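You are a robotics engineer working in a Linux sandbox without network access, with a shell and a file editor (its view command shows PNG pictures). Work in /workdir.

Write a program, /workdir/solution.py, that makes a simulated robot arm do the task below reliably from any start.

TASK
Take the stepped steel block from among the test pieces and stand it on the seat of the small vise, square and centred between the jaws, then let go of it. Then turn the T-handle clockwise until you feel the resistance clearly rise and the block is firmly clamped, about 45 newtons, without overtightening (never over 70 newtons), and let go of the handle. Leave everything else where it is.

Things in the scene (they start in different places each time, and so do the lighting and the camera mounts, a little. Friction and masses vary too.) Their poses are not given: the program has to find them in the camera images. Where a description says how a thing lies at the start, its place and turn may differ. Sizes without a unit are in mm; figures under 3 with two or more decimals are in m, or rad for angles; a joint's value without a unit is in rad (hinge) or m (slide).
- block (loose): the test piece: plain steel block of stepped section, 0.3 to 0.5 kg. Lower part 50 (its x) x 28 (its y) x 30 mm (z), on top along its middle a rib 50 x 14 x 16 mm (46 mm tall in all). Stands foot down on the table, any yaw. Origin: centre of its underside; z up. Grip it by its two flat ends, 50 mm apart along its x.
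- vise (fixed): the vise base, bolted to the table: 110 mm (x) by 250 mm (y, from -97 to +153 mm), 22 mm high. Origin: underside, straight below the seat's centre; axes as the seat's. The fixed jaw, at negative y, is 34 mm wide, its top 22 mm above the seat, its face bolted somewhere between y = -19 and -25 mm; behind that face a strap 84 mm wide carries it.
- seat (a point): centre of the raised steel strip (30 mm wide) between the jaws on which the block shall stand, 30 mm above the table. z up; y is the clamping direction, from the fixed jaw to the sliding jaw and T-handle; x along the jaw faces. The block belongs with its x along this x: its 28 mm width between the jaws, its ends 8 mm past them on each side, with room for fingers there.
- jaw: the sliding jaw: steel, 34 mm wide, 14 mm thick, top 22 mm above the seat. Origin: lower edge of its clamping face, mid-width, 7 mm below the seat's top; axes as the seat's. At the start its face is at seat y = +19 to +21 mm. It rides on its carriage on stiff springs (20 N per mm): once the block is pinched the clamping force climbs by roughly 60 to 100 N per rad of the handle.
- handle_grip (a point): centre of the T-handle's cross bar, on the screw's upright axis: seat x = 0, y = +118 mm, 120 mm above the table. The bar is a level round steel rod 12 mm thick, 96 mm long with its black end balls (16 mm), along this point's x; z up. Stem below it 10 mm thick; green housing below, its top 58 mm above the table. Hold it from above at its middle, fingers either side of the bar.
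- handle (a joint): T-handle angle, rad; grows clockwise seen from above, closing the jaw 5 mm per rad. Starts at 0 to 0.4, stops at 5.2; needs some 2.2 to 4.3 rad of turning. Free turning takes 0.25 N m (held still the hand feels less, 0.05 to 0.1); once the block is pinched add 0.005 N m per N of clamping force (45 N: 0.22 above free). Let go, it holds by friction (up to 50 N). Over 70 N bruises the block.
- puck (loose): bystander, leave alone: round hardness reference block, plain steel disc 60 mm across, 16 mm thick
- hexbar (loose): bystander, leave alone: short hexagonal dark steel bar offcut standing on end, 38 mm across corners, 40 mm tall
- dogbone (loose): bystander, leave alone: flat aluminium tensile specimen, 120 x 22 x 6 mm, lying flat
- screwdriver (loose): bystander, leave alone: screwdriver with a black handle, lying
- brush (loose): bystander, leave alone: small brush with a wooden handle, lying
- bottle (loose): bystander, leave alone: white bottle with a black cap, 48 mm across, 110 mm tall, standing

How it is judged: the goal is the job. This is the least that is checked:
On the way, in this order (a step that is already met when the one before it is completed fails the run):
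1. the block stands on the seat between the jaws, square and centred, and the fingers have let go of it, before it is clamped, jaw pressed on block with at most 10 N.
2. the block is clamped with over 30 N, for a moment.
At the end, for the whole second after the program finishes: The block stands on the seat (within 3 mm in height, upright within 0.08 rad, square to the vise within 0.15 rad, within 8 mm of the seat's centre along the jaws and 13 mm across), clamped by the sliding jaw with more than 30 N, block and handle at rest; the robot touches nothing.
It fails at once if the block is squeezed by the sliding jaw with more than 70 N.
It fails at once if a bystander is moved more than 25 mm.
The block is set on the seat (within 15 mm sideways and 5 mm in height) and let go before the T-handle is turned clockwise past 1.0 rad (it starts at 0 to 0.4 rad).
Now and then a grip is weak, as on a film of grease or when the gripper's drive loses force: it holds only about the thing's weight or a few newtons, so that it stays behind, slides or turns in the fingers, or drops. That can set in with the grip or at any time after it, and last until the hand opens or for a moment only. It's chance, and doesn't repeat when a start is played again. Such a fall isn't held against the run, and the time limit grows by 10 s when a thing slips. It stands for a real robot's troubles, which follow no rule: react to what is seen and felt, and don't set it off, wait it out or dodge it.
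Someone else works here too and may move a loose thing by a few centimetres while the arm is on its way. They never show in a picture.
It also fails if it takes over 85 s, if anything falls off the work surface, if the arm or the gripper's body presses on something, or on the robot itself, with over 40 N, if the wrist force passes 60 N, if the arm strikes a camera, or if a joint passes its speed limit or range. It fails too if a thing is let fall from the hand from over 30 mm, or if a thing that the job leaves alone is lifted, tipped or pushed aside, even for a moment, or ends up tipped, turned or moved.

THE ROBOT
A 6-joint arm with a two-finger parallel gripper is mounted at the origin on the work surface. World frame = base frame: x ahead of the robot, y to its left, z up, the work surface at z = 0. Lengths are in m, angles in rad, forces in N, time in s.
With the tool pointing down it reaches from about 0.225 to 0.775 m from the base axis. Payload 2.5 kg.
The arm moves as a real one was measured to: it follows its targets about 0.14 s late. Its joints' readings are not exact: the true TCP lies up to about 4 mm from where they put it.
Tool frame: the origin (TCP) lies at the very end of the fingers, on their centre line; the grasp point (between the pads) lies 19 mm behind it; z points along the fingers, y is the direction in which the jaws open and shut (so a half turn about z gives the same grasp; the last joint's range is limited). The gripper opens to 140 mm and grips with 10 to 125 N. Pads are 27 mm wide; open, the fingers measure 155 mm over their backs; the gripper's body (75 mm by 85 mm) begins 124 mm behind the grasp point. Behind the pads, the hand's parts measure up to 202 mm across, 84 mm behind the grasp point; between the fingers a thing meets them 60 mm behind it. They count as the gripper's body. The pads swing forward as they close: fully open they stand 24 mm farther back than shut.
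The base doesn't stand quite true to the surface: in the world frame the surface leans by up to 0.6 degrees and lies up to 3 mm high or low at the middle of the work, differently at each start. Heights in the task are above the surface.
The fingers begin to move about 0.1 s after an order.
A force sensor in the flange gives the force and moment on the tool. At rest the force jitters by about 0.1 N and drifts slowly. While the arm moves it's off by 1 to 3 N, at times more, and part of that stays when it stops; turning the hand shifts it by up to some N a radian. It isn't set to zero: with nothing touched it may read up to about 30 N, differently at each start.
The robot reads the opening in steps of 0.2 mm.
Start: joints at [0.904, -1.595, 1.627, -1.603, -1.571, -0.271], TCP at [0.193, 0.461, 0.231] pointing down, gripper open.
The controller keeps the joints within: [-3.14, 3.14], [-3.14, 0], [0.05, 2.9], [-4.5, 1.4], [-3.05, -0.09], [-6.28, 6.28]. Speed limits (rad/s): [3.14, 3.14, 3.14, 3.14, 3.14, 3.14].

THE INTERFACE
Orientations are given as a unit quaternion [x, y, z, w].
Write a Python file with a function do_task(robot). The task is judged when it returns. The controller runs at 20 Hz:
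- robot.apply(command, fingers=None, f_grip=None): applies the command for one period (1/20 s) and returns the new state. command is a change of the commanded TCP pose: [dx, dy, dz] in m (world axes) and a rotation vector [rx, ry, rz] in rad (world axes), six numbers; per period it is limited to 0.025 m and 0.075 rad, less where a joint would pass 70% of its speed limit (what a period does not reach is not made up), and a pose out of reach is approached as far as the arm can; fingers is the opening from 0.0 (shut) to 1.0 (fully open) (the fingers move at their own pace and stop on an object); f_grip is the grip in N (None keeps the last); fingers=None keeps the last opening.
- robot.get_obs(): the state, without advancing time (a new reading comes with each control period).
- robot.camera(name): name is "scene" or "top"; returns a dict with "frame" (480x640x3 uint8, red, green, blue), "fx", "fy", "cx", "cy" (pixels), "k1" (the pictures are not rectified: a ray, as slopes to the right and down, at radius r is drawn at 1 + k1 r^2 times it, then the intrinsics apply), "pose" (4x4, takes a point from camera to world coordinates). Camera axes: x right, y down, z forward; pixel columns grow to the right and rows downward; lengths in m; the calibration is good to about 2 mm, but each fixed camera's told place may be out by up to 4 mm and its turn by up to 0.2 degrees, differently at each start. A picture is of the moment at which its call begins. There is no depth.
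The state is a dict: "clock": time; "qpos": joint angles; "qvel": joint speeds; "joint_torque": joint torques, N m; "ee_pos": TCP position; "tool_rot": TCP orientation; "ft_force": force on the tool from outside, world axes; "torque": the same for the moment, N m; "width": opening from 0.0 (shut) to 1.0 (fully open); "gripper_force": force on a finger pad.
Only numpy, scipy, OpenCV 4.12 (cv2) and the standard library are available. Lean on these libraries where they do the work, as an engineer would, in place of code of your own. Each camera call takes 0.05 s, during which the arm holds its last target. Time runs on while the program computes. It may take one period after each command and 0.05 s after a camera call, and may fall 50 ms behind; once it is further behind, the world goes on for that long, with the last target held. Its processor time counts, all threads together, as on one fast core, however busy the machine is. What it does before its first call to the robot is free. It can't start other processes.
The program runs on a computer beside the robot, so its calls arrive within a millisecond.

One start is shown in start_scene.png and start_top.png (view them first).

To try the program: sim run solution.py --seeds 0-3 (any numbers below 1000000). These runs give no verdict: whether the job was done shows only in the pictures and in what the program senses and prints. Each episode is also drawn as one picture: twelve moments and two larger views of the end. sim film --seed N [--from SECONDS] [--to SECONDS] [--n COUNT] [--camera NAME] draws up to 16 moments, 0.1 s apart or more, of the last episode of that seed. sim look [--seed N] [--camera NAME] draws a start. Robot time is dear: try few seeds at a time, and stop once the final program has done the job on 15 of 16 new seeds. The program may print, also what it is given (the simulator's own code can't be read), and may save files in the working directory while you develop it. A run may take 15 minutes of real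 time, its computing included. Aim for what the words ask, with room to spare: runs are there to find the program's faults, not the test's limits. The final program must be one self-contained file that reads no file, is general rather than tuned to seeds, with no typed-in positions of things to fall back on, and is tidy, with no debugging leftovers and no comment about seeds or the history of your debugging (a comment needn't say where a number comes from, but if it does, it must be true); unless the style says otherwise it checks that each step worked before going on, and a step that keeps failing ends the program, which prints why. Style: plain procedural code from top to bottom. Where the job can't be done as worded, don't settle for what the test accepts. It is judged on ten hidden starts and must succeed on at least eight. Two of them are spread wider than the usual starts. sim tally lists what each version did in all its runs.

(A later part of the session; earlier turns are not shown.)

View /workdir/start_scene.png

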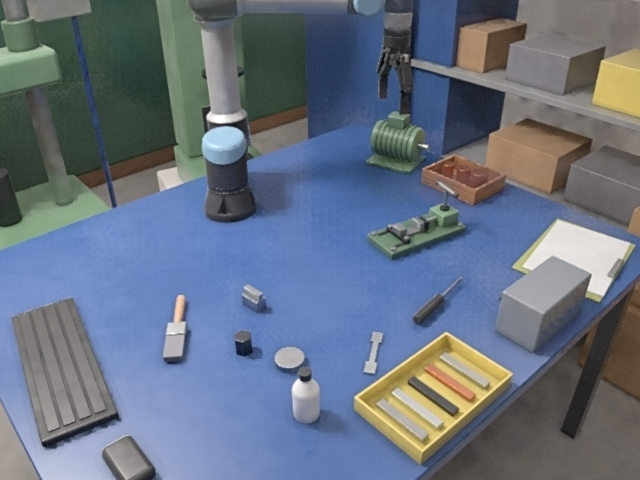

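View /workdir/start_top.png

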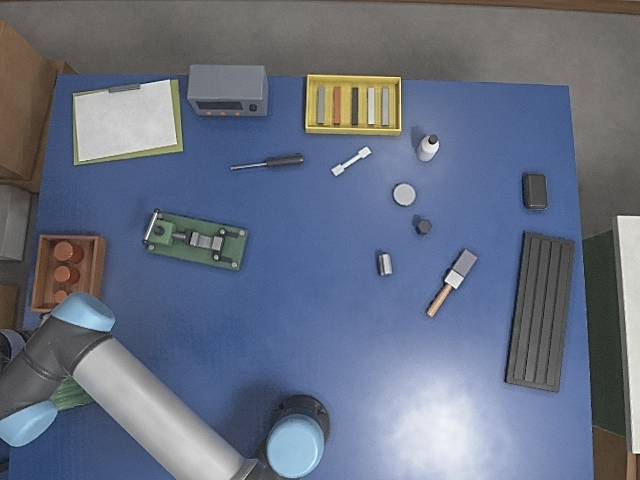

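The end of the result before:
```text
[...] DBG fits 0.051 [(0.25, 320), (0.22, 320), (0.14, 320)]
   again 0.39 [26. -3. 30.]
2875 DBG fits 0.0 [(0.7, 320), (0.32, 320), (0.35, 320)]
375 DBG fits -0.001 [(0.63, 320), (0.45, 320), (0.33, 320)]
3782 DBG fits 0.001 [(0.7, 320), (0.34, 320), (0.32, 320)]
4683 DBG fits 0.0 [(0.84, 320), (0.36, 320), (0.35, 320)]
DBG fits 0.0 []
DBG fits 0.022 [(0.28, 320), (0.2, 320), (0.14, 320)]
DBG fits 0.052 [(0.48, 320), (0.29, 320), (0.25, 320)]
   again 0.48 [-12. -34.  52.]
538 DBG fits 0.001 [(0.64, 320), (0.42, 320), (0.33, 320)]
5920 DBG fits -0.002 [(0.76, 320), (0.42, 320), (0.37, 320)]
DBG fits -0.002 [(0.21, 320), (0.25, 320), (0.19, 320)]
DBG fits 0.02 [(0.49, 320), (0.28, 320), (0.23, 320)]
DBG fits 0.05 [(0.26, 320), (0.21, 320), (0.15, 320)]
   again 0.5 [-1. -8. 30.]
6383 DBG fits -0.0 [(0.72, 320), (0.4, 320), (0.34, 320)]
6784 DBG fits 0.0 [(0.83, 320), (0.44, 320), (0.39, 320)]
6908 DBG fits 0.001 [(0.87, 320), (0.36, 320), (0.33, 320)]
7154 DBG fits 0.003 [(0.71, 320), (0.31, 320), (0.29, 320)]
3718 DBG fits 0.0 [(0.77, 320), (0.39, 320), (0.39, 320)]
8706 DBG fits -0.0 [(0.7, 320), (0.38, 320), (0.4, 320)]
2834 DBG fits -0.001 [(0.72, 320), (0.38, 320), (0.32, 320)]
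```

```bash
cd /workdir; cp solution.py solution_dbg.py; sed -i '/print("DBG/d' solution.py; sed -i 's/^\(.*\)pinch of the sliding jaw gives/\1pinch of the sliding jaw gives/' solution.py; awk 'length>120{print FILENAME": "FNR}' solution.py; cat solution.py
cat > hold.py <<'E'

_cb = clamp_block
def clamp_block(arm, vise, correction):
    c = _cb(arm, vise, correction); yaw = arm["yaw"]
    travel(arm, turn_z(1.15) @ [0.42, 0, 0]); rest(arm, 2)
    v = [take_view(arm["robot"], n, w["pose"]) for n, w in zip(("top", "scene"), _V)]
    f = search(v, HANDLE_MODEL, from_vise(vise, HANDLE), yaw + np.arange(-.5, .5, .01), 2 * MM, MM)
    s = find_on_seat(v, vise, .015)
    print("CHECK backed off", round(f[2] - yaw, 3), round(f[0], 2), "block", (to_vise(vise, s[1]) / MM).round(1), round(s[2] - vise["yaw"], 3))
    return c
_fv = find_vise; _V = []
def find_vise(*a): _V.extend(a); return _fv(*a)
E
cat solution_dbg.py hold.py > dev.py; sim run dev.py --seeds 13-14 | grep -v "DBG fits"
```

```text
solution.py: 316
"""Stand the stepped block in the vise and clamp it with about 45 N.

The cameras find the vise and the block by fitting their edges. They are a few millimetres
out, so the last part is done by feel: a pinch of the sliding jaw gives the vise's centre line,
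the block itself feels both jaws and the seat, and the last joint's torque gives the clamping force.
"""
import itertools

import cv2
import numpy as np
from scipy import ndimage
from scipy.optimize import minimize

MM = 0.001
PERIOD = 0.05
UP = np.array([0.0, 0.0, 1.0])

# Shapes are lists of boxes, [low corner, high corner], in the thing's own frame.
BLOCK = MM * np.array([[[-25, -14, 0], [25, 14, 30]], [[-25, -7, 30], [25, 7, 46]]])
# A fallen block: its origin is under its centre of mass, it is gripped along x and its rib points along y.
BLOCK_ON_SIDE = MM * np.array([[[-25, -20, 0], [25, 10, 28]], [[-25, 10, 7], [25, 26, 21]]])
BLOCK_ON_END = MM * np.array([[[-14, -20, 0], [14, 10, 50]], [[-7, 10, 0], [7, 26, 50]]])
VISE = MM * np.array([
    [[-55, -97, 0], [55, 153, 22]],   # base
    [[-28, 90, 22], [28, 146, 58]],   # housing
    [[-17, 20, 23], [17, 34, 52]],    # sliding jaw
    [[-17, -44, 22], [17, -22, 52]],  # fixed jaw, in the middle of its range
])
VISE_BOLTS = MM * np.array([[x, y, 26] for x in (-43, 43) for y in (-85, 141)])
VISE_MIDDLE = MM * np.array([0, 28, 0])
SEAT = MM * np.array([0, -1, 30])     # midway between the jaws
BASE_TOP, JAW_TOP, JAW_WIDTH = 22 * MM, 52 * MM, 34 * MM
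HANDLE = MM * np.array([0, 118, 120])
HANDLE_BAR = MM * np.array([[[-34, -5, -3], [34, 5, 3]]])
BAR_THICKNESS = 12 * MM
HANDLE_BALLS = MM * np.array([[-40, 0, 0], [40, 0, 0]])

FULL_OPENING = 140 * MM
SPARE_OPENING = 24 * MM    # open fingers stand this much wider than the thing between them
TIP_HEIGHT = 11 * MM       # finger tips above the underside of a gripped block
PAD_DEPTH = 19 * MM        # grasp point behind the finger tips
SENSOR_LEVER = 0.3         # tilting moment per sideways force at the finger tips
TRAVEL_HEIGHT = 0.16       # the finger tips clear the bottle and the handle
LOW_CARRY = 0.08           # a carried block's underside clears the jaws,
HIGH_CARRY = 0.135         # or everything
STAND_UP_LEAN = 1.17       # rad; leaves a fallen block well past its tipping point
CREEP = 0.015              # m/s; slow enough to stop on steel within some 30 N
GRIP = 60.0
BUMP = 15.0                # N; a move that meets more than this is given up

TURN_SPEED = 0.5           # rad/s
CLAMP_FORCE = 45.0
FREE_TORQUE = 0.25
TORQUE_PER_NEWTON = 0.005
STOPPING_FORCE = 8.0       # N gained between reading the torque and standing still

EDGE_MATCH = 0.26          # least score at which a model of edges alone counts as seen
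TABLE_MATCH = 0.48         # the same for the block on the table, with its tones
VISE_MATCH = 0.33          # and for the block fallen on the vise
TONE_SHARE = 0.15          # about what tones add to a score there
CELL = 2.5 * MM
PLAN = np.stack(np.meshgrid(np.arange(0.1, 0.85, CELL), np.arange(-0.65, 0.65, CELL), [0.0],
                            indexing="ij"), axis=-1)[:, :, 0]


# ---------------------------------------------------------------- geometry

def turn_z(angle):
    c, s = np.cos(angle), np.sin(angle)
    return np.array([[c, -s, 0], [s, c, 0], [0, 0, 1]])


def nearest_half_turn(angle, reference):
    return reference + (angle - reference + np.pi / 2) % np.pi - np.pi / 2


def azimuth(point):
    return np.arctan2(point[1], point[0])


def at_height(point, height):
    return np.array([point[0], point[1], height])


def from_vise(vise, point):
    return vise["origin"] + point @ turn_z(vise["yaw"]).T


def to_vise(vise, point):
    return (point - vise["origin"]) @ turn_z(vise["yaw"])


def inside(points, boxes):
    return np.any(np.all((points[:, None] > boxes[:, 0]) & (points[:, None] < boxes[:, 1]), axis=2), axis=1)


def make_model(boxes, spacing, discs=(), radius=0.0, hidden_by=()):
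    """Points along the creases of a union of boxes and round some level discs, with their directions."""
    points, directions = [], []
    for (low, high), axis in itertools.product(boxes, range(3)):
        along, a, b = np.eye(3)[[axis, axis - 1, axis - 2]]
        count = max(1, round((high - low)[axis] / spacing))
        steps = low[axis] + (np.arange(count) + 0.5) / count * (high - low)[axis]
        for u, v in itertools.product((low @ a, high @ a), (low @ b, high @ b)):
            line = u * a + v * b + steps[:, None] * along
            solid_quadrants = sum(inside(line + 1e-4 * (i * a + j * b), boxes) for i in (-1, 1) for j in (-1, 1))
            points.append(line[solid_quadrants % 2 == 1])
            directions.append(np.tile(along, (len(points[-1]), 1)))
    ring = np.array([turn_z(angle)[:, 0] for angle in np.linspace(0, 2 * np.pi, 24, endpoint=False)])
    for centre in discs:
        points.append(centre + radius * ring)
        directions.append(np.cross(UP, ring))
    points = np.vstack(points)
    return {"points": points, "directions": np.vstack(directions), "tones": np.zeros(len(points)),
            "solids": np.array([*boxes, *hidden_by]), "size": np.ptp(boxes, axis=(0, 1))}


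def make_loose_model(boxes):
    """A steel thing on the table: its creases, its top faces (tone 1) and the bare table round it (tone -1)."""
    model = make_model(boxes, 3 * MM)
    tops = np.array([[x, y, high[2]] for low, high in boxes
                     for x in np.linspace(low[0] + 2.5 * MM, high[0] - 2.5 * MM, 6)
                     for y in np.linspace(low[1] + 2.5 * MM, high[1] - 2.5 * MM, 5)])
    low, high = boxes[:, 0].min(axis=0) - 6 * MM, boxes[:, 1].max(axis=0) + 6 * MM
    xs, ys = np.linspace(low[0], high[0], 9), np.linspace(low[1], high[1], 7)
    around = np.array([[x, y, boxes[0, 1, 2]] for x in xs for y in ys if x in xs[[0, -1]] or y in ys[[0, -1]]])
    model["points"] = np.vstack([model["points"], tops, around])
    model["directions"] = np.vstack([model["directions"], 0 * tops, 0 * around])
    model["tones"] = np.r_[model["tones"], np.ones(len(tops)), -np.ones(len(around))]
    return model


VISE_MODEL = make_model(VISE, 4 * MM, VISE_BOLTS, 7 * MM)
HANDLE_MODEL = make_model(HANDLE_BAR, 3 * MM, HANDLE_BALLS, 8 * MM)
SEATED_MODEL = make_model(BLOCK, 3 * MM, hidden_by=VISE[2:] - SEAT)
STANDING_MODEL = make_loose_model(BLOCK)
RESTING_MODELS = (STANDING_MODEL, make_loose_model(BLOCK_ON_SIDE), make_loose_model(BLOCK_ON_END))


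# ---------------------------------------------------------------- fitting shapes to pictures

def project(view, points):
    """Pixels of world points."""
    local = (points - view["pose"][:3, 3]) @ view["pose"][:3, :3]
    slopes = local[..., :2] / local[..., 2:]
    slopes = slopes * (1 + view["k1"] * np.sum(slopes ** 2, axis=-1, keepdims=True))
    return slopes * [view["fx"], view["fy"]] + [view["cx"], view["cy"]]


def sample(image, pixels):
    return cv2.remap(image, pixels.astype(np.float32), None, cv2.INTER_LINEAR)


def take_view(robot, name, pose=None):
    """A camera's picture and its features at twice the resolution.

    The features are the edges, as vectors at twice the angle of their normal so that their
    polarity does not matter, and how much paler than the blue table a pixel is.
    """
    view, second = dict(robot.camera(name)), robot.camera(name)
    if pose is not None:
        view["pose"] = pose
    view["image"] = (view["frame"].astype(np.float32) + second["frame"]) / 2
    fine = cv2.resize(np.sqrt(view["image"] + 10), None, fx=2, fy=2, interpolation=cv2.INTER_CUBIC)
    fine = cv2.GaussianBlur(fine, (0, 0), 1.0)
    gx, gy = (cv2.Sobel(fine, -1, dx, 1 - dx, scale=0.25) for dx in (1, 0))
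    xx, xy, yy = (cv2.transform(a * b, np.ones((1, 3))) for a, b in ((gx, gx), (gx, gy), (gy, gy)))
    strength = np.sqrt(xx + yy) + 1e-6
    weight = 1 / (strength * (strength + 0.8))
    red, _, blue = cv2.split(view["image"])
    pale = np.clip(np.log((red + 10) / (cv2.medianBlur(red.astype(np.uint8), 51) + np.float32(10))) / 0.3, 0, 1)
    pale[red > 1.35 * blue] = 0  # wood and paint
    view["features"] = cv2.merge([(xx - yy) * weight, 2 * xy * weight, cv2.resize(pale, None, fx=2, fy=2)])
    return view


def template(view, model, position, yaw):
    """The model's points that the camera can see, and the features they should show."""
    rotation = turn_z(yaw)
    rays = (view["pose"][:3, 3] - position) @ rotation - model["points"]
    shrunk = model["solids"] + np.array([[2e-4], [-2e-4]])
    hits = (shrunk - model["points"][:, None, None]) / rays[:, None, None]
    enter, leave = hits.min(axis=2).max(axis=2), hits.max(axis=2).min(axis=2)
    seen = ~np.any((enter < leave) & (leave > 0), axis=1)
    world = position + model["points"][seen] @ rotation.T
    tangent = project(view, world + MM * model["directions"][seen] @ rotation.T) - project(view, world)
    angle = 2 * np.arctan2(tangent[:, 0], -tangent[:, 1])
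    length = np.linalg.norm(tangent, axis=1)
    share = length / length.sum()
    tones = model["tones"][seen]
    tones = 0.25 * tones / np.sum(tones[:, None] == tones, axis=1)
    return model["points"][seen], np.c_[share * np.cos(angle), share * np.sin(angle), tones]


def match(view, shape, position, yaw, shifts):
    """How well the picture shows a template, for each of some shifts in pixels."""
    points, features = shape
    pixels = project(view, position + points @ turn_z(yaw).T) + shifts[:, None]
    return sample(view["features"], 2 * pixels + 0.5).reshape(len(shifts), -1) @ features.ravel().astype(np.float32)


def search(views, model, position, yaws, reach, spacing, heights=(0.0,)):
    """Best (score, position, yaw) on a grid. A second view may disagree by one step of the grid."""
    axis = np.arange(-reach, reach + spacing / 2, spacing)
    grid = position + np.array(list(itertools.product(axis, axis, heights)))
    shifts = [project(view, grid) - project(view, position) for view in views]
    fits = []
    for yaw in yaws:
        scores = [match(view, template(view, model, position, yaw), position, yaw, shift)
                  for view, shift in zip(views, shifts)]
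        scores[1:] = [ndimage.maximum_filter(s.reshape(len(axis), len(axis), -1), (3, 3, 1)).ravel()
                      for s in scores[1:]]
        total = np.mean(scores, axis=0)
        fits.append((total.max(), grid[total.argmax()], yaw))
    return best(fits)


def refine(views, model, position, yaw):
    """Polish a fit. A second view may slide a little, as the cameras never agree exactly."""
    shapes = [template(view, model, position, yaw) for view in views]
    radius = np.abs(model["points"][:, :2]).max()

    def pose(p):
        return position + [p[0] * MM, p[1] * MM, 0], yaw + p[2] * MM / radius

    def cost(p):
        shifts = np.r_[0, 0, 0.4 * p[3:]].reshape(-1, 1, 2)
        scores = [match(view, shape, *pose(p), shift) for view, shape, shift in zip(views, shapes, shifts)]
        return 0.002 * np.sum(p[3:] ** 2) - np.mean(scores)

    count = 1 + 2 * len(views)
    simplex = np.vstack([np.zeros(count), np.eye(count)])
    fit = minimize(cost, simplex[0], method="Nelder-Mead",
                   options={"initial_simplex": simplex, "xatol": 0.05, "fatol": 1e-3})
    return (-fit.fun, *pose(fit.x))


def best(fits):
    return max(fits, key=lambda fit: fit[0])


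# ---------------------------------------------------------------- finding things

def plan_image(top, height):
    return sample(top["image"], project(top, PLAN + height * UP))


def plan_values(plan, points):
    cells = (points[..., :2] - PLAN[0, 0, :2]) / CELL
    return ndimage.map_coordinates(plan, np.moveaxis(cells, -1, 0), order=1, mode="nearest")


def find_vise(top, scene):
    """The vise's pose and its handle's yaw. Shifts both cameras' poses so that they agree on it."""
    red, green, blue = cv2.split(plan_image(top, BASE_TOP))
    paint = np.clip((green - np.maximum(red, blue - 8)) / 8, 0, 1)
    window = PLAN[:121, :121] - PLAN[60, 60]
    fits = []
    for yaw in np.arange(0, np.pi, 0.1):
        beyond = np.max(np.abs(window @ turn_z(yaw))[..., :2] - (VISE[0, 1, :2] - VISE[0, 0, :2]) / 2, axis=-1)
        base = np.select([beyond < 0, beyond < 0.015], [1.0, -1.0])
        match = cv2.filter2D(paint, -1, base, borderType=cv2.BORDER_CONSTANT)
        fits.append((match.max(), PLAN.reshape(-1, 3)[match.argmax()], yaw))
    _, middle, yaw = best(fits)
    _, position, yaw = best(search([top], VISE_MODEL, middle - turn_z(a) @ VISE_MIDDLE,
                                   a + np.arange(-0.15, 0.16, 0.025), 0.024, 2 * MM) for a in (yaw, yaw - np.pi))
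    top_score, top_position, top_yaw = refine([top], VISE_MODEL, position, yaw)
    _, position, yaw = search([scene], VISE_MODEL, top_position, [top_yaw], 0.026, 2 * MM)
    scene_score, scene_position, scene_yaw = refine([scene], VISE_MODEL, position, yaw)
    if (top_score + scene_score) / 2 < EDGE_MATCH:
        raise RuntimeError("the vise is not to be seen")

    # The origin is the point nearest to both lines of sight and to the table.
    sightings = ((top, top_position), (scene, scene_position))
    rows, sides = [1.4 * UP[None]], [[0.0]]
    for view, position in sightings:
        ray = position - view["pose"][:3, 3]
        rows.append(np.eye(3) - np.outer(ray, ray) / (ray @ ray))
        sides.append(rows[-1] @ position)
    origin = np.linalg.lstsq(np.vstack(rows), np.concatenate(sides), rcond=None)[0]
    for view, position in sightings:
        view["pose"] = np.array(view["pose"])
        view["pose"][:3, 3] += origin - position

    vise = {"origin": origin, "yaw": (2 * top_yaw + scene_yaw) / 3}
    vise["handle_yaw"] = search([top, scene], HANDLE_MODEL, from_vise(vise, HANDLE),
                                vise["yaw"] - np.arange(-0.04, 0.45, 0.02), 2 * MM, MM)[2]
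    return vise


def clutter_plan(top):
    """Where the plan shows something other than the blue table and its soft shadows."""
    plan = plan_image(top, 0.025).astype(np.uint8)
    ratio = np.log((cv2.GaussianBlur(plan, (0, 0), 0.7) + 10.0) / (cv2.medianBlur(plan, 51) + 10.0))
    red, blue = ratio[..., 0], ratio[..., 2]
    return ((red - blue > 0.25) | (red > 0.25) | (blue < -0.6)).astype(float)


def over_vise(vise, points, margin):
    local = to_vise(vise, points)[..., :2]
    return np.all((local > VISE[0, 0, :2] - margin) & (local < VISE[0, 1, :2] + margin), axis=-1)


def find_spots(plan, allowed, count):
    """The centres of the most block-sized blobs in a plan."""
    heat = -ndimage.gaussian_laplace(plan, 0.014 / CELL)
    peaks = (heat == ndimage.maximum_filter(heat, 9)) & (heat > 0.003) & allowed
    return PLAN[peaks][np.argsort(-heat[peaks])[:count]]


def fit_block(views, models, spots, height):
    """Best (score, position, yaw, model) of the block resting at a height near one of the spots."""
    rough = []
    for model, spot in itertools.product(models, spots):
        yaws = np.arange(0, np.pi if model is STANDING_MODEL else 2 * np.pi, np.pi / 18)
< truncated lines 317-512 >
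...rn(axis + np.pi / 2, np.clip(arm["yaw"], 0, np.pi))


def feel(arm, target, speed=CREEP):
    """Creep straight to a target. Returns where something was touched, or None if the way was free.

    After a touch from above the hand stays just in contact; after one from the side it stands clear.
    """
    tare(arm)
    shift = target - arm["position"]
    distance = np.linalg.norm(shift)
    direction = shift / max(distance, 1e-9)
    limit, retreat = (3.5, 0.2 * MM) if abs(direction[2]) > 0.5 else (1.5, 2 * MM)
    count = int(distance / speed / PERIOD) + 1
    for i in range(count + 3):
        step(arm, shift / count * (i < count))
        if -push(arm) @ direction > limit:
            touched = np.array(arm["state"]["ee_pos"])
            step(arm, direction * ((touched - arm["position"]) @ direction - retreat))
            return touched
    return None


def give_way(arm, turn=0.0):
    """One period in which the hand yields to sideways force. Returns the size of that force."""
    sideways = at_height(push(arm), 0)
    step(arm, np.clip(0.025 * MM * sideways, -0.6 * MM, 0.6 * MM), turn)
    return np.linalg.norm(sideways)


def pinch(arm, thickness):
    """Close lightly on a fixed thing and let it centre the hand."""
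    tare(arm)
    arm["grip"] = 10.0
    quiet = 0
    for _ in range(80):
        sideways = give_way(arm)
        if sideways < 4:
            arm["opening"] = max(arm["opening"] - 1.5 * MM, 0)
        quiet = quiet + 1 if sideways < 1.5 and arm["opening"] < thickness - 5 * MM else 0
        if quiet >= 3:
            break
    if abs(width(arm) - thickness) > 6 * MM:
        raise RuntimeError(f"the fingers closed to {width(arm) / MM:.0f} mm instead of {thickness / MM:.0f} mm")


def look(arm, first_views, spot):
    """Swing the arm aside so that both cameras see a spot, and take new views."""
    travel(arm, turn_z(min(azimuth(spot) + 0.9, 1.15)) @ [0.42, 0, 0])
    rest(arm, 0.15)
    return [take_view(arm["robot"], name, view["pose"]) for name, view in zip(("top", "scene"), first_views)]


# ---------------------------------------------------------------- placing the block

def feel_centre_line(arm, vise):
    """Pinch the sliding jaw's sides. Returns what to add to a seen position to bring the hand there."""
    target = from_vise(vise, MM * np.array([0, 24, 38]))
    for spare in (SPARE_OPENING, 2 * SPARE_OPENING):
        try:
            arm["opening"] = JAW_WIDTH + spare
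            travel(arm, target, grip_yaw(arm, vise["yaw"]))
            move(arm, target + 0.02 * UP, 0.25)
            if feel(arm, target) is not None:
                raise RuntimeError("a finger landed on the vise")
            pinch(arm, JAW_WIDTH)
        except RuntimeError as trouble:
            print(trouble)
            set_fingers(arm, JAW_WIDTH + spare)
        else:
            error = to_vise(vise, arm["state"]["ee_pos"])[0]
            set_fingers(arm, JAW_WIDTH + spare)
            return error * turn_z(vise["yaw"])[:, 0]
    raise RuntimeError("the sliding jaw cannot be felt")


def still_there(arm, scene, fit):
    """Whether the scene camera shows the block where it did in an earlier view."""
    _, position, yaw, model = fit
    before = refine([scene], model, *search([scene], model, position, [yaw], 9 * MM, 1.5 * MM)[1:])
    after = refine([take_view(arm["robot"], "scene", scene["pose"])], model, *before[1:])
    return after[0] > 0.7 * before[0] and np.linalg.norm(after[1] - before[1]) < 3 * MM


def grip_block(arm, position, model):
    """From above the block, with the fingers open: go down, grip it and check the grip."""
    thickness, _, height = model["size"]
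    opening = arm["opening"]
    move(arm, position + (height + 4 * MM) * UP, 0.2)
    landed = feel(arm, position + TIP_HEIGHT * UP)
    if landed is not None:
        move(arm, arm["position"] + 4 * MM * UP, 0.1)
        if landed[2] > position[2] + height - 14 * MM:
            raise RuntimeError("a finger landed on the block or on something beside it")
    for _ in range(3):
        set_fingers(arm, 0.0, 20.0)
        set_fingers(arm, 0.0)
        pad_force = arm["state"]["gripper_force"]
        if abs(width(arm) - thickness) < 5 * MM and pad_force > 0.7 * GRIP:
            arm["held"] = {"width": width(arm), "pad_force": pad_force, "slid": False,
                           "tips": arm["position"][2] - position[2]}
            return
        set_fingers(arm, opening)
    raise RuntimeError("the fingers got no firm grip on the block")


def carry_block(arm, clearance, target, yaw):
    """Lift the block and take it to the point LOW_CARRY over the table at a target."""
    bend, height = plan_carry(clearance, arm["position"], target)
    low = target[2] + arm["held"]["tips"] + LOW_CARRY
    level = max(low + height - LOW_CARRY, arm["position"][2] + 0.03)
    start = arm["position"]
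    move(arm, at_height(start, level), 0.18)
    if arm["held"]["slid"]:
        move(arm, at_height(start, min(start[2] + 0.04, level)), 0.18)
        raise RuntimeError("the grip on the block is weak")
    move(arm, at_height(target, level), 0.3, yaw, bend=bend)
    if level > low + MM:
        move(arm, at_height(target, low), 0.18)


def put_down(arm):
    """Lower a held block until it rests on something, and open the hand."""
    opening = arm["held"]["width"] + SPARE_OPENING if arm["held"] else max(arm["opening"], 0.06)
    try:
        if arm["held"]:
            feel(arm, at_height(arm["position"], 4 * MM))
    except RuntimeError as trouble:
        print(trouble)
    set_fingers(arm, opening)


def stand_block_up(arm, vise, clearance, rib_heading):
    """Take a fallen block to a free place, lean the hand until the rib is nearly up and set it down."""
    place, heading, yaw = plan_stand_up(clearance, vise, arm["position"], arm["yaw"], rib_heading)
    carry_block(arm, clearance, place, yaw)
    move(arm, place + 0.075 * UP, 0.2, lean=STAND_UP_LEAN * np.cross(turn_z(heading)[:, 0], UP))
    move(arm, place + 0.036 * UP, 0.12)
    put_down(arm)
    rest(arm, 0.3)


def seat_block(arm, vise, seat):
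    """From above the jaws: find the gap, feel both jaws and stand the block midway between them."""
    across = turn_z(vise["yaw"])[:, 1]
    standing = seat + arm["held"]["tips"] * UP
    for offset in MM * np.array([0, -8, 8, -16, 16]):
        # A block that has slid in the fingers meets the seat early, and then a jaw's face on the way sideways.
        if offset and feel(arm, at_height(standing + offset * across, arm["position"][2])) is not None:
            break
        landed = feel(arm, standing + offset * across + 8 * MM * UP)
        if landed is None:
            break
        move(arm, arm["position"] + 4 * MM * UP, 0.1)
        if landed[2] < standing[2] + 14 * MM:
            break
    else:
        raise RuntimeError("the block does not go in between the jaws")
    jaws = [feel(arm, arm["position"] + side * 0.024 * across, 0.012) for side in (-1, 1)]
    if any(jaw is None for jaw in jaws):
        raise RuntimeError("the block did not meet both jaws")
    move(arm, arm["position"] + across * ((np.mean(jaws, axis=0) - arm["position"]) @ across), 0.1)
    landed = feel(arm, at_height(arm["position"], standing[2] - 9 * MM), 0.01)
    if landed is None:
        raise RuntimeError("the block did not meet the seat")
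    set_fingers(arm, width(arm) + SPARE_OPENING)


def place_block(arm, vise, first_views, correction):
    """Bring the block onto the seat, going on from what the cameras show after each setback."""
    views, fit = first_views, find_on_table(first_views, vise, [STANDING_MODEL], True, 16)
    if fit[0] < TABLE_MATCH:
        raise RuntimeError("the block is not to be seen")
    clearance = clearance_plan(views[0], vise, fit[1])
    seat = from_vise(vise, SEAT) + correction
    seen_twice = False
    for _ in range(6):
        _, position, yaw, model = fit
        thickness = model["size"][0]
        finger_backs = position + np.outer([-1, 1], (thickness / 2 + 0.02) * turn_z(yaw)[:, 0])
        cramped = plan_values(clearance, finger_backs).min() < 10 * MM
        placed = False
        try:
            arm["opening"] = thickness + SPARE_OPENING - 6 * MM * cramped
            travel(arm, position + correction, grip_yaw(arm, yaw))
            move(arm, position + correction + 0.1 * UP, 0.3)
            if not (seen_twice or still_there(arm, views[1], fit)):
                raise RuntimeError("the block has been moved")
            grip_block(arm, position + correction, model)
            if model is STANDING_MODEL or model is SEATED_MODEL:
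                carry_block(arm, clearance, seat - SEAT[2] * UP, grip_yaw(arm, vise["yaw"]))
                seat_block(arm, vise, seat)
                placed = True
            else:
                print("the block has fallen over: standing it up")
                stand_block_up(arm, vise, clearance, yaw + np.pi / 2)
        except RuntimeError as trouble:
            print(f"{trouble}: looking again", arm["state"]["clock"])
            put_down(arm)
        last_had = arm["position"]
        views = look(arm, first_views, last_had)
        if placed and is_seated(views, vise):
            return
        fit = find_again(views, first_views, vise, clearance, last_had)
        seen_twice = np.linalg.norm(fit[1] - position) < 3 * MM
    raise RuntimeError("the block could not be stood on the seat")


# ---------------------------------------------------------------- clamping

def turn_handle(arm, start_yaw, free_torques):
    """Turn steadily until the last joint's torque has risen by what the clamping force adds.

    Returns that force, or None if the handle comes to the end of its travel first. The wrist's
    force sensor is of no use here: its zero wanders as much as the whole rise while the hand turns.
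    """
    held_width = width(arm)
    torques = []
    for count in itertools.count():
        give_way(arm, -TURN_SPEED * PERIOD)
        turned = start_yaw - arm["yaw"]
        if width(arm) > held_width + 2 * MM or arm["state"]["gripper_force"] < 0.5 * GRIP:
            raise RuntimeError("the grip on the handle gave way")
        if turned > 4.7:
            return None
        torques.append(arm["state"]["joint_torque"][5])
        if count * PERIOD < 0.45:  # the torque of speeding up has not yet died away
            continue
        if turned < 1.3:
            free_torques.append(torques[-1])
        clamp = (np.median(torques[-3:]) - np.median(free_torques)) / TORQUE_PER_NEWTON + STOPPING_FORCE
        if clamp >= CLAMP_FORCE:
            return clamp


def clamp_block(arm, vise, correction):
    """Grip the T-handle, tighten it and let go. Returns the clamping force as felt."""
    target = from_vise(vise, HANDLE) + correction - PAD_DEPTH * UP
    opening = BAR_THICKNESS + SPARE_OPENING + 6 * MM
    arm["opening"] = opening
    # Of the two ways to hold the bar, take one that leaves the last joint room for the whole turn.
    start_yaw = nearest_half_turn(vise["handle_yaw"], np.clip(arm["yaw"], azimuth(target) + 0.3, np.pi))
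    travel(arm, target, start_yaw)
    move(arm, target + 0.03 * UP, 0.2)
    if feel(arm, target) is not None:
        raise RuntimeError("a finger landed on the handle")
    free_torques = [FREE_TORQUE] * 5
    for _ in range(4):
        try:
            pinch(arm, BAR_THICKNESS)
            arm.update(opening=0.0, grip=GRIP)
            for _ in range(5):
                give_way(arm)
            # After a slip, ease off first, so that the speed is steady again before the force is reached.
            for _ in range(12 if start_yaw - arm["yaw"] > 1.3 else 0):
                give_way(arm, TURN_SPEED * PERIOD)
            clamp = turn_handle(arm, start_yaw, free_torques)
            break
        except RuntimeError as trouble:
            print(f"{trouble}: gripping again")
            arm["opening"] = opening
            move(arm, arm["position"], 0.1, min(arm["yaw"] + 0.1, start_yaw))
    else:
        raise RuntimeError("the handle cannot be held")
    for _ in range(8):
        give_way(arm)
    turned = start_yaw - arm["yaw"]
    set_fingers(arm, opening)
    move(arm, arm["position"] + 0.07 * UP, 0.2)
    if clamp is None:
        raise RuntimeError("the handle's resistance never rose")
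    if turned < 1.8:
        raise RuntimeError("the handle's resistance rose too early for a block that stands square")
    return clamp


def do_task(robot):
    state = robot.get_obs()
    arm = {"robot": robot, "state": state, "position": np.array(state["ee_pos"]),
           "yaw": state["qpos"][0] - state["qpos"][5], "lean": np.zeros(3),
           "opening": FULL_OPENING, "grip": GRIP, "held": None}
    arm["zero"] = force(arm)
    try:
        views = [take_view(robot, "top"), take_view(robot, "scene")]
        vise = find_vise(*views)
        correction = feel_centre_line(arm, vise)
        place_block(arm, vise, views, correction)
        clamp = clamp_block(arm, vise, correction)
        print(f"done: the block is clamped with about {clamp:.0f} N")
    except RuntimeError as trouble:
        print(f"stopped: {trouble}")
seed 13: ran (55.85 s, 3.2 s of it while the program computed)
  peaks (forces smoothed over 0.04 s; joint_speed as a share of its limit): {'wrist_N': 18.1, 'joint_speed': 0.58}; upsets: ['block was moved 32 mm at 9.4 s']
  printed:
    DBG block [ 0.769  0.598 -0.232  0.     0.713] 320 6.8417
    DBG still [7.300e-01 6.500e-01 3.175e+01 2.000e-02]
    the block has been moved: looking again 10.3833
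    DBG block [ 0.752  0.581 -0.26   0.     0.714] 320 13.0833
    DBG still [0.66 0.65 0.27 0.01]
    DBG carry [ 0.05 -0.1   0.  ] 0.08 20.4
    DBG jaws [-14.1   3.6] seat [-0.2 -5.2 42.6] False 32.35
    DBG seated [ 0.44  0.15 -1.35  0.  ]
    DBG turned 3.95 held force 44 [  1.33115932  -3.95346069 -19.        ]
    CHECK backed off 0.01 0.43 block [ -0.  -10.8  30. ] 0.014
    done: the block is clamped with about 45 N
seed 14: ran (67.03 s, 4.22 s of it while the program computed)
  peaks (forces smoothed over 0.04 s; joint_speed as a share of its limit): {'wrist_N': 22.99, 'joint_speed': 0.53}
  printed:
    DBG block [ 0.704  0.434 -0.335 -0.     1.424] 320 8.9083
    DBG still [ 0.68  0.69  0.07 -0.01]
    DBG carry [-0.15   0.125  0.   ] 0.08 16.7917
    the grip on the block is weak: looking again 17.8417
    DBG block [ 0.696  0.435 -0.33  -0.     1.429] 320 23.0917
    DBG still [ 0.66  0.68  0.21 -0.01]
    DBG carry [-0.15   0.125  0.   ] 0.08 29.9417
    DBG landed 0.0 [ 1.1966858  -1.03017339 63.20650663]
    DBG jaws [-13.   -3.2] seat [ 1.2 -8.  41.7] False 44.3417
    DBG seated [ 0.45  0.04  1.06 -0.  ]
    DBG turned 2.62 held force 46 [  4.15827422  -5.51021699 -19.        ]
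    CHECK backed off 0.02 0.51 block [-0.3 -4.8 30. ] 0.01
    done: the block is clamped with about 47 N
seed 13 drawn, picture: /workdir/pics/film_50_13.png
seed 14 drawn, picture: /workdir/pics/film_50_14.png
2 run
```

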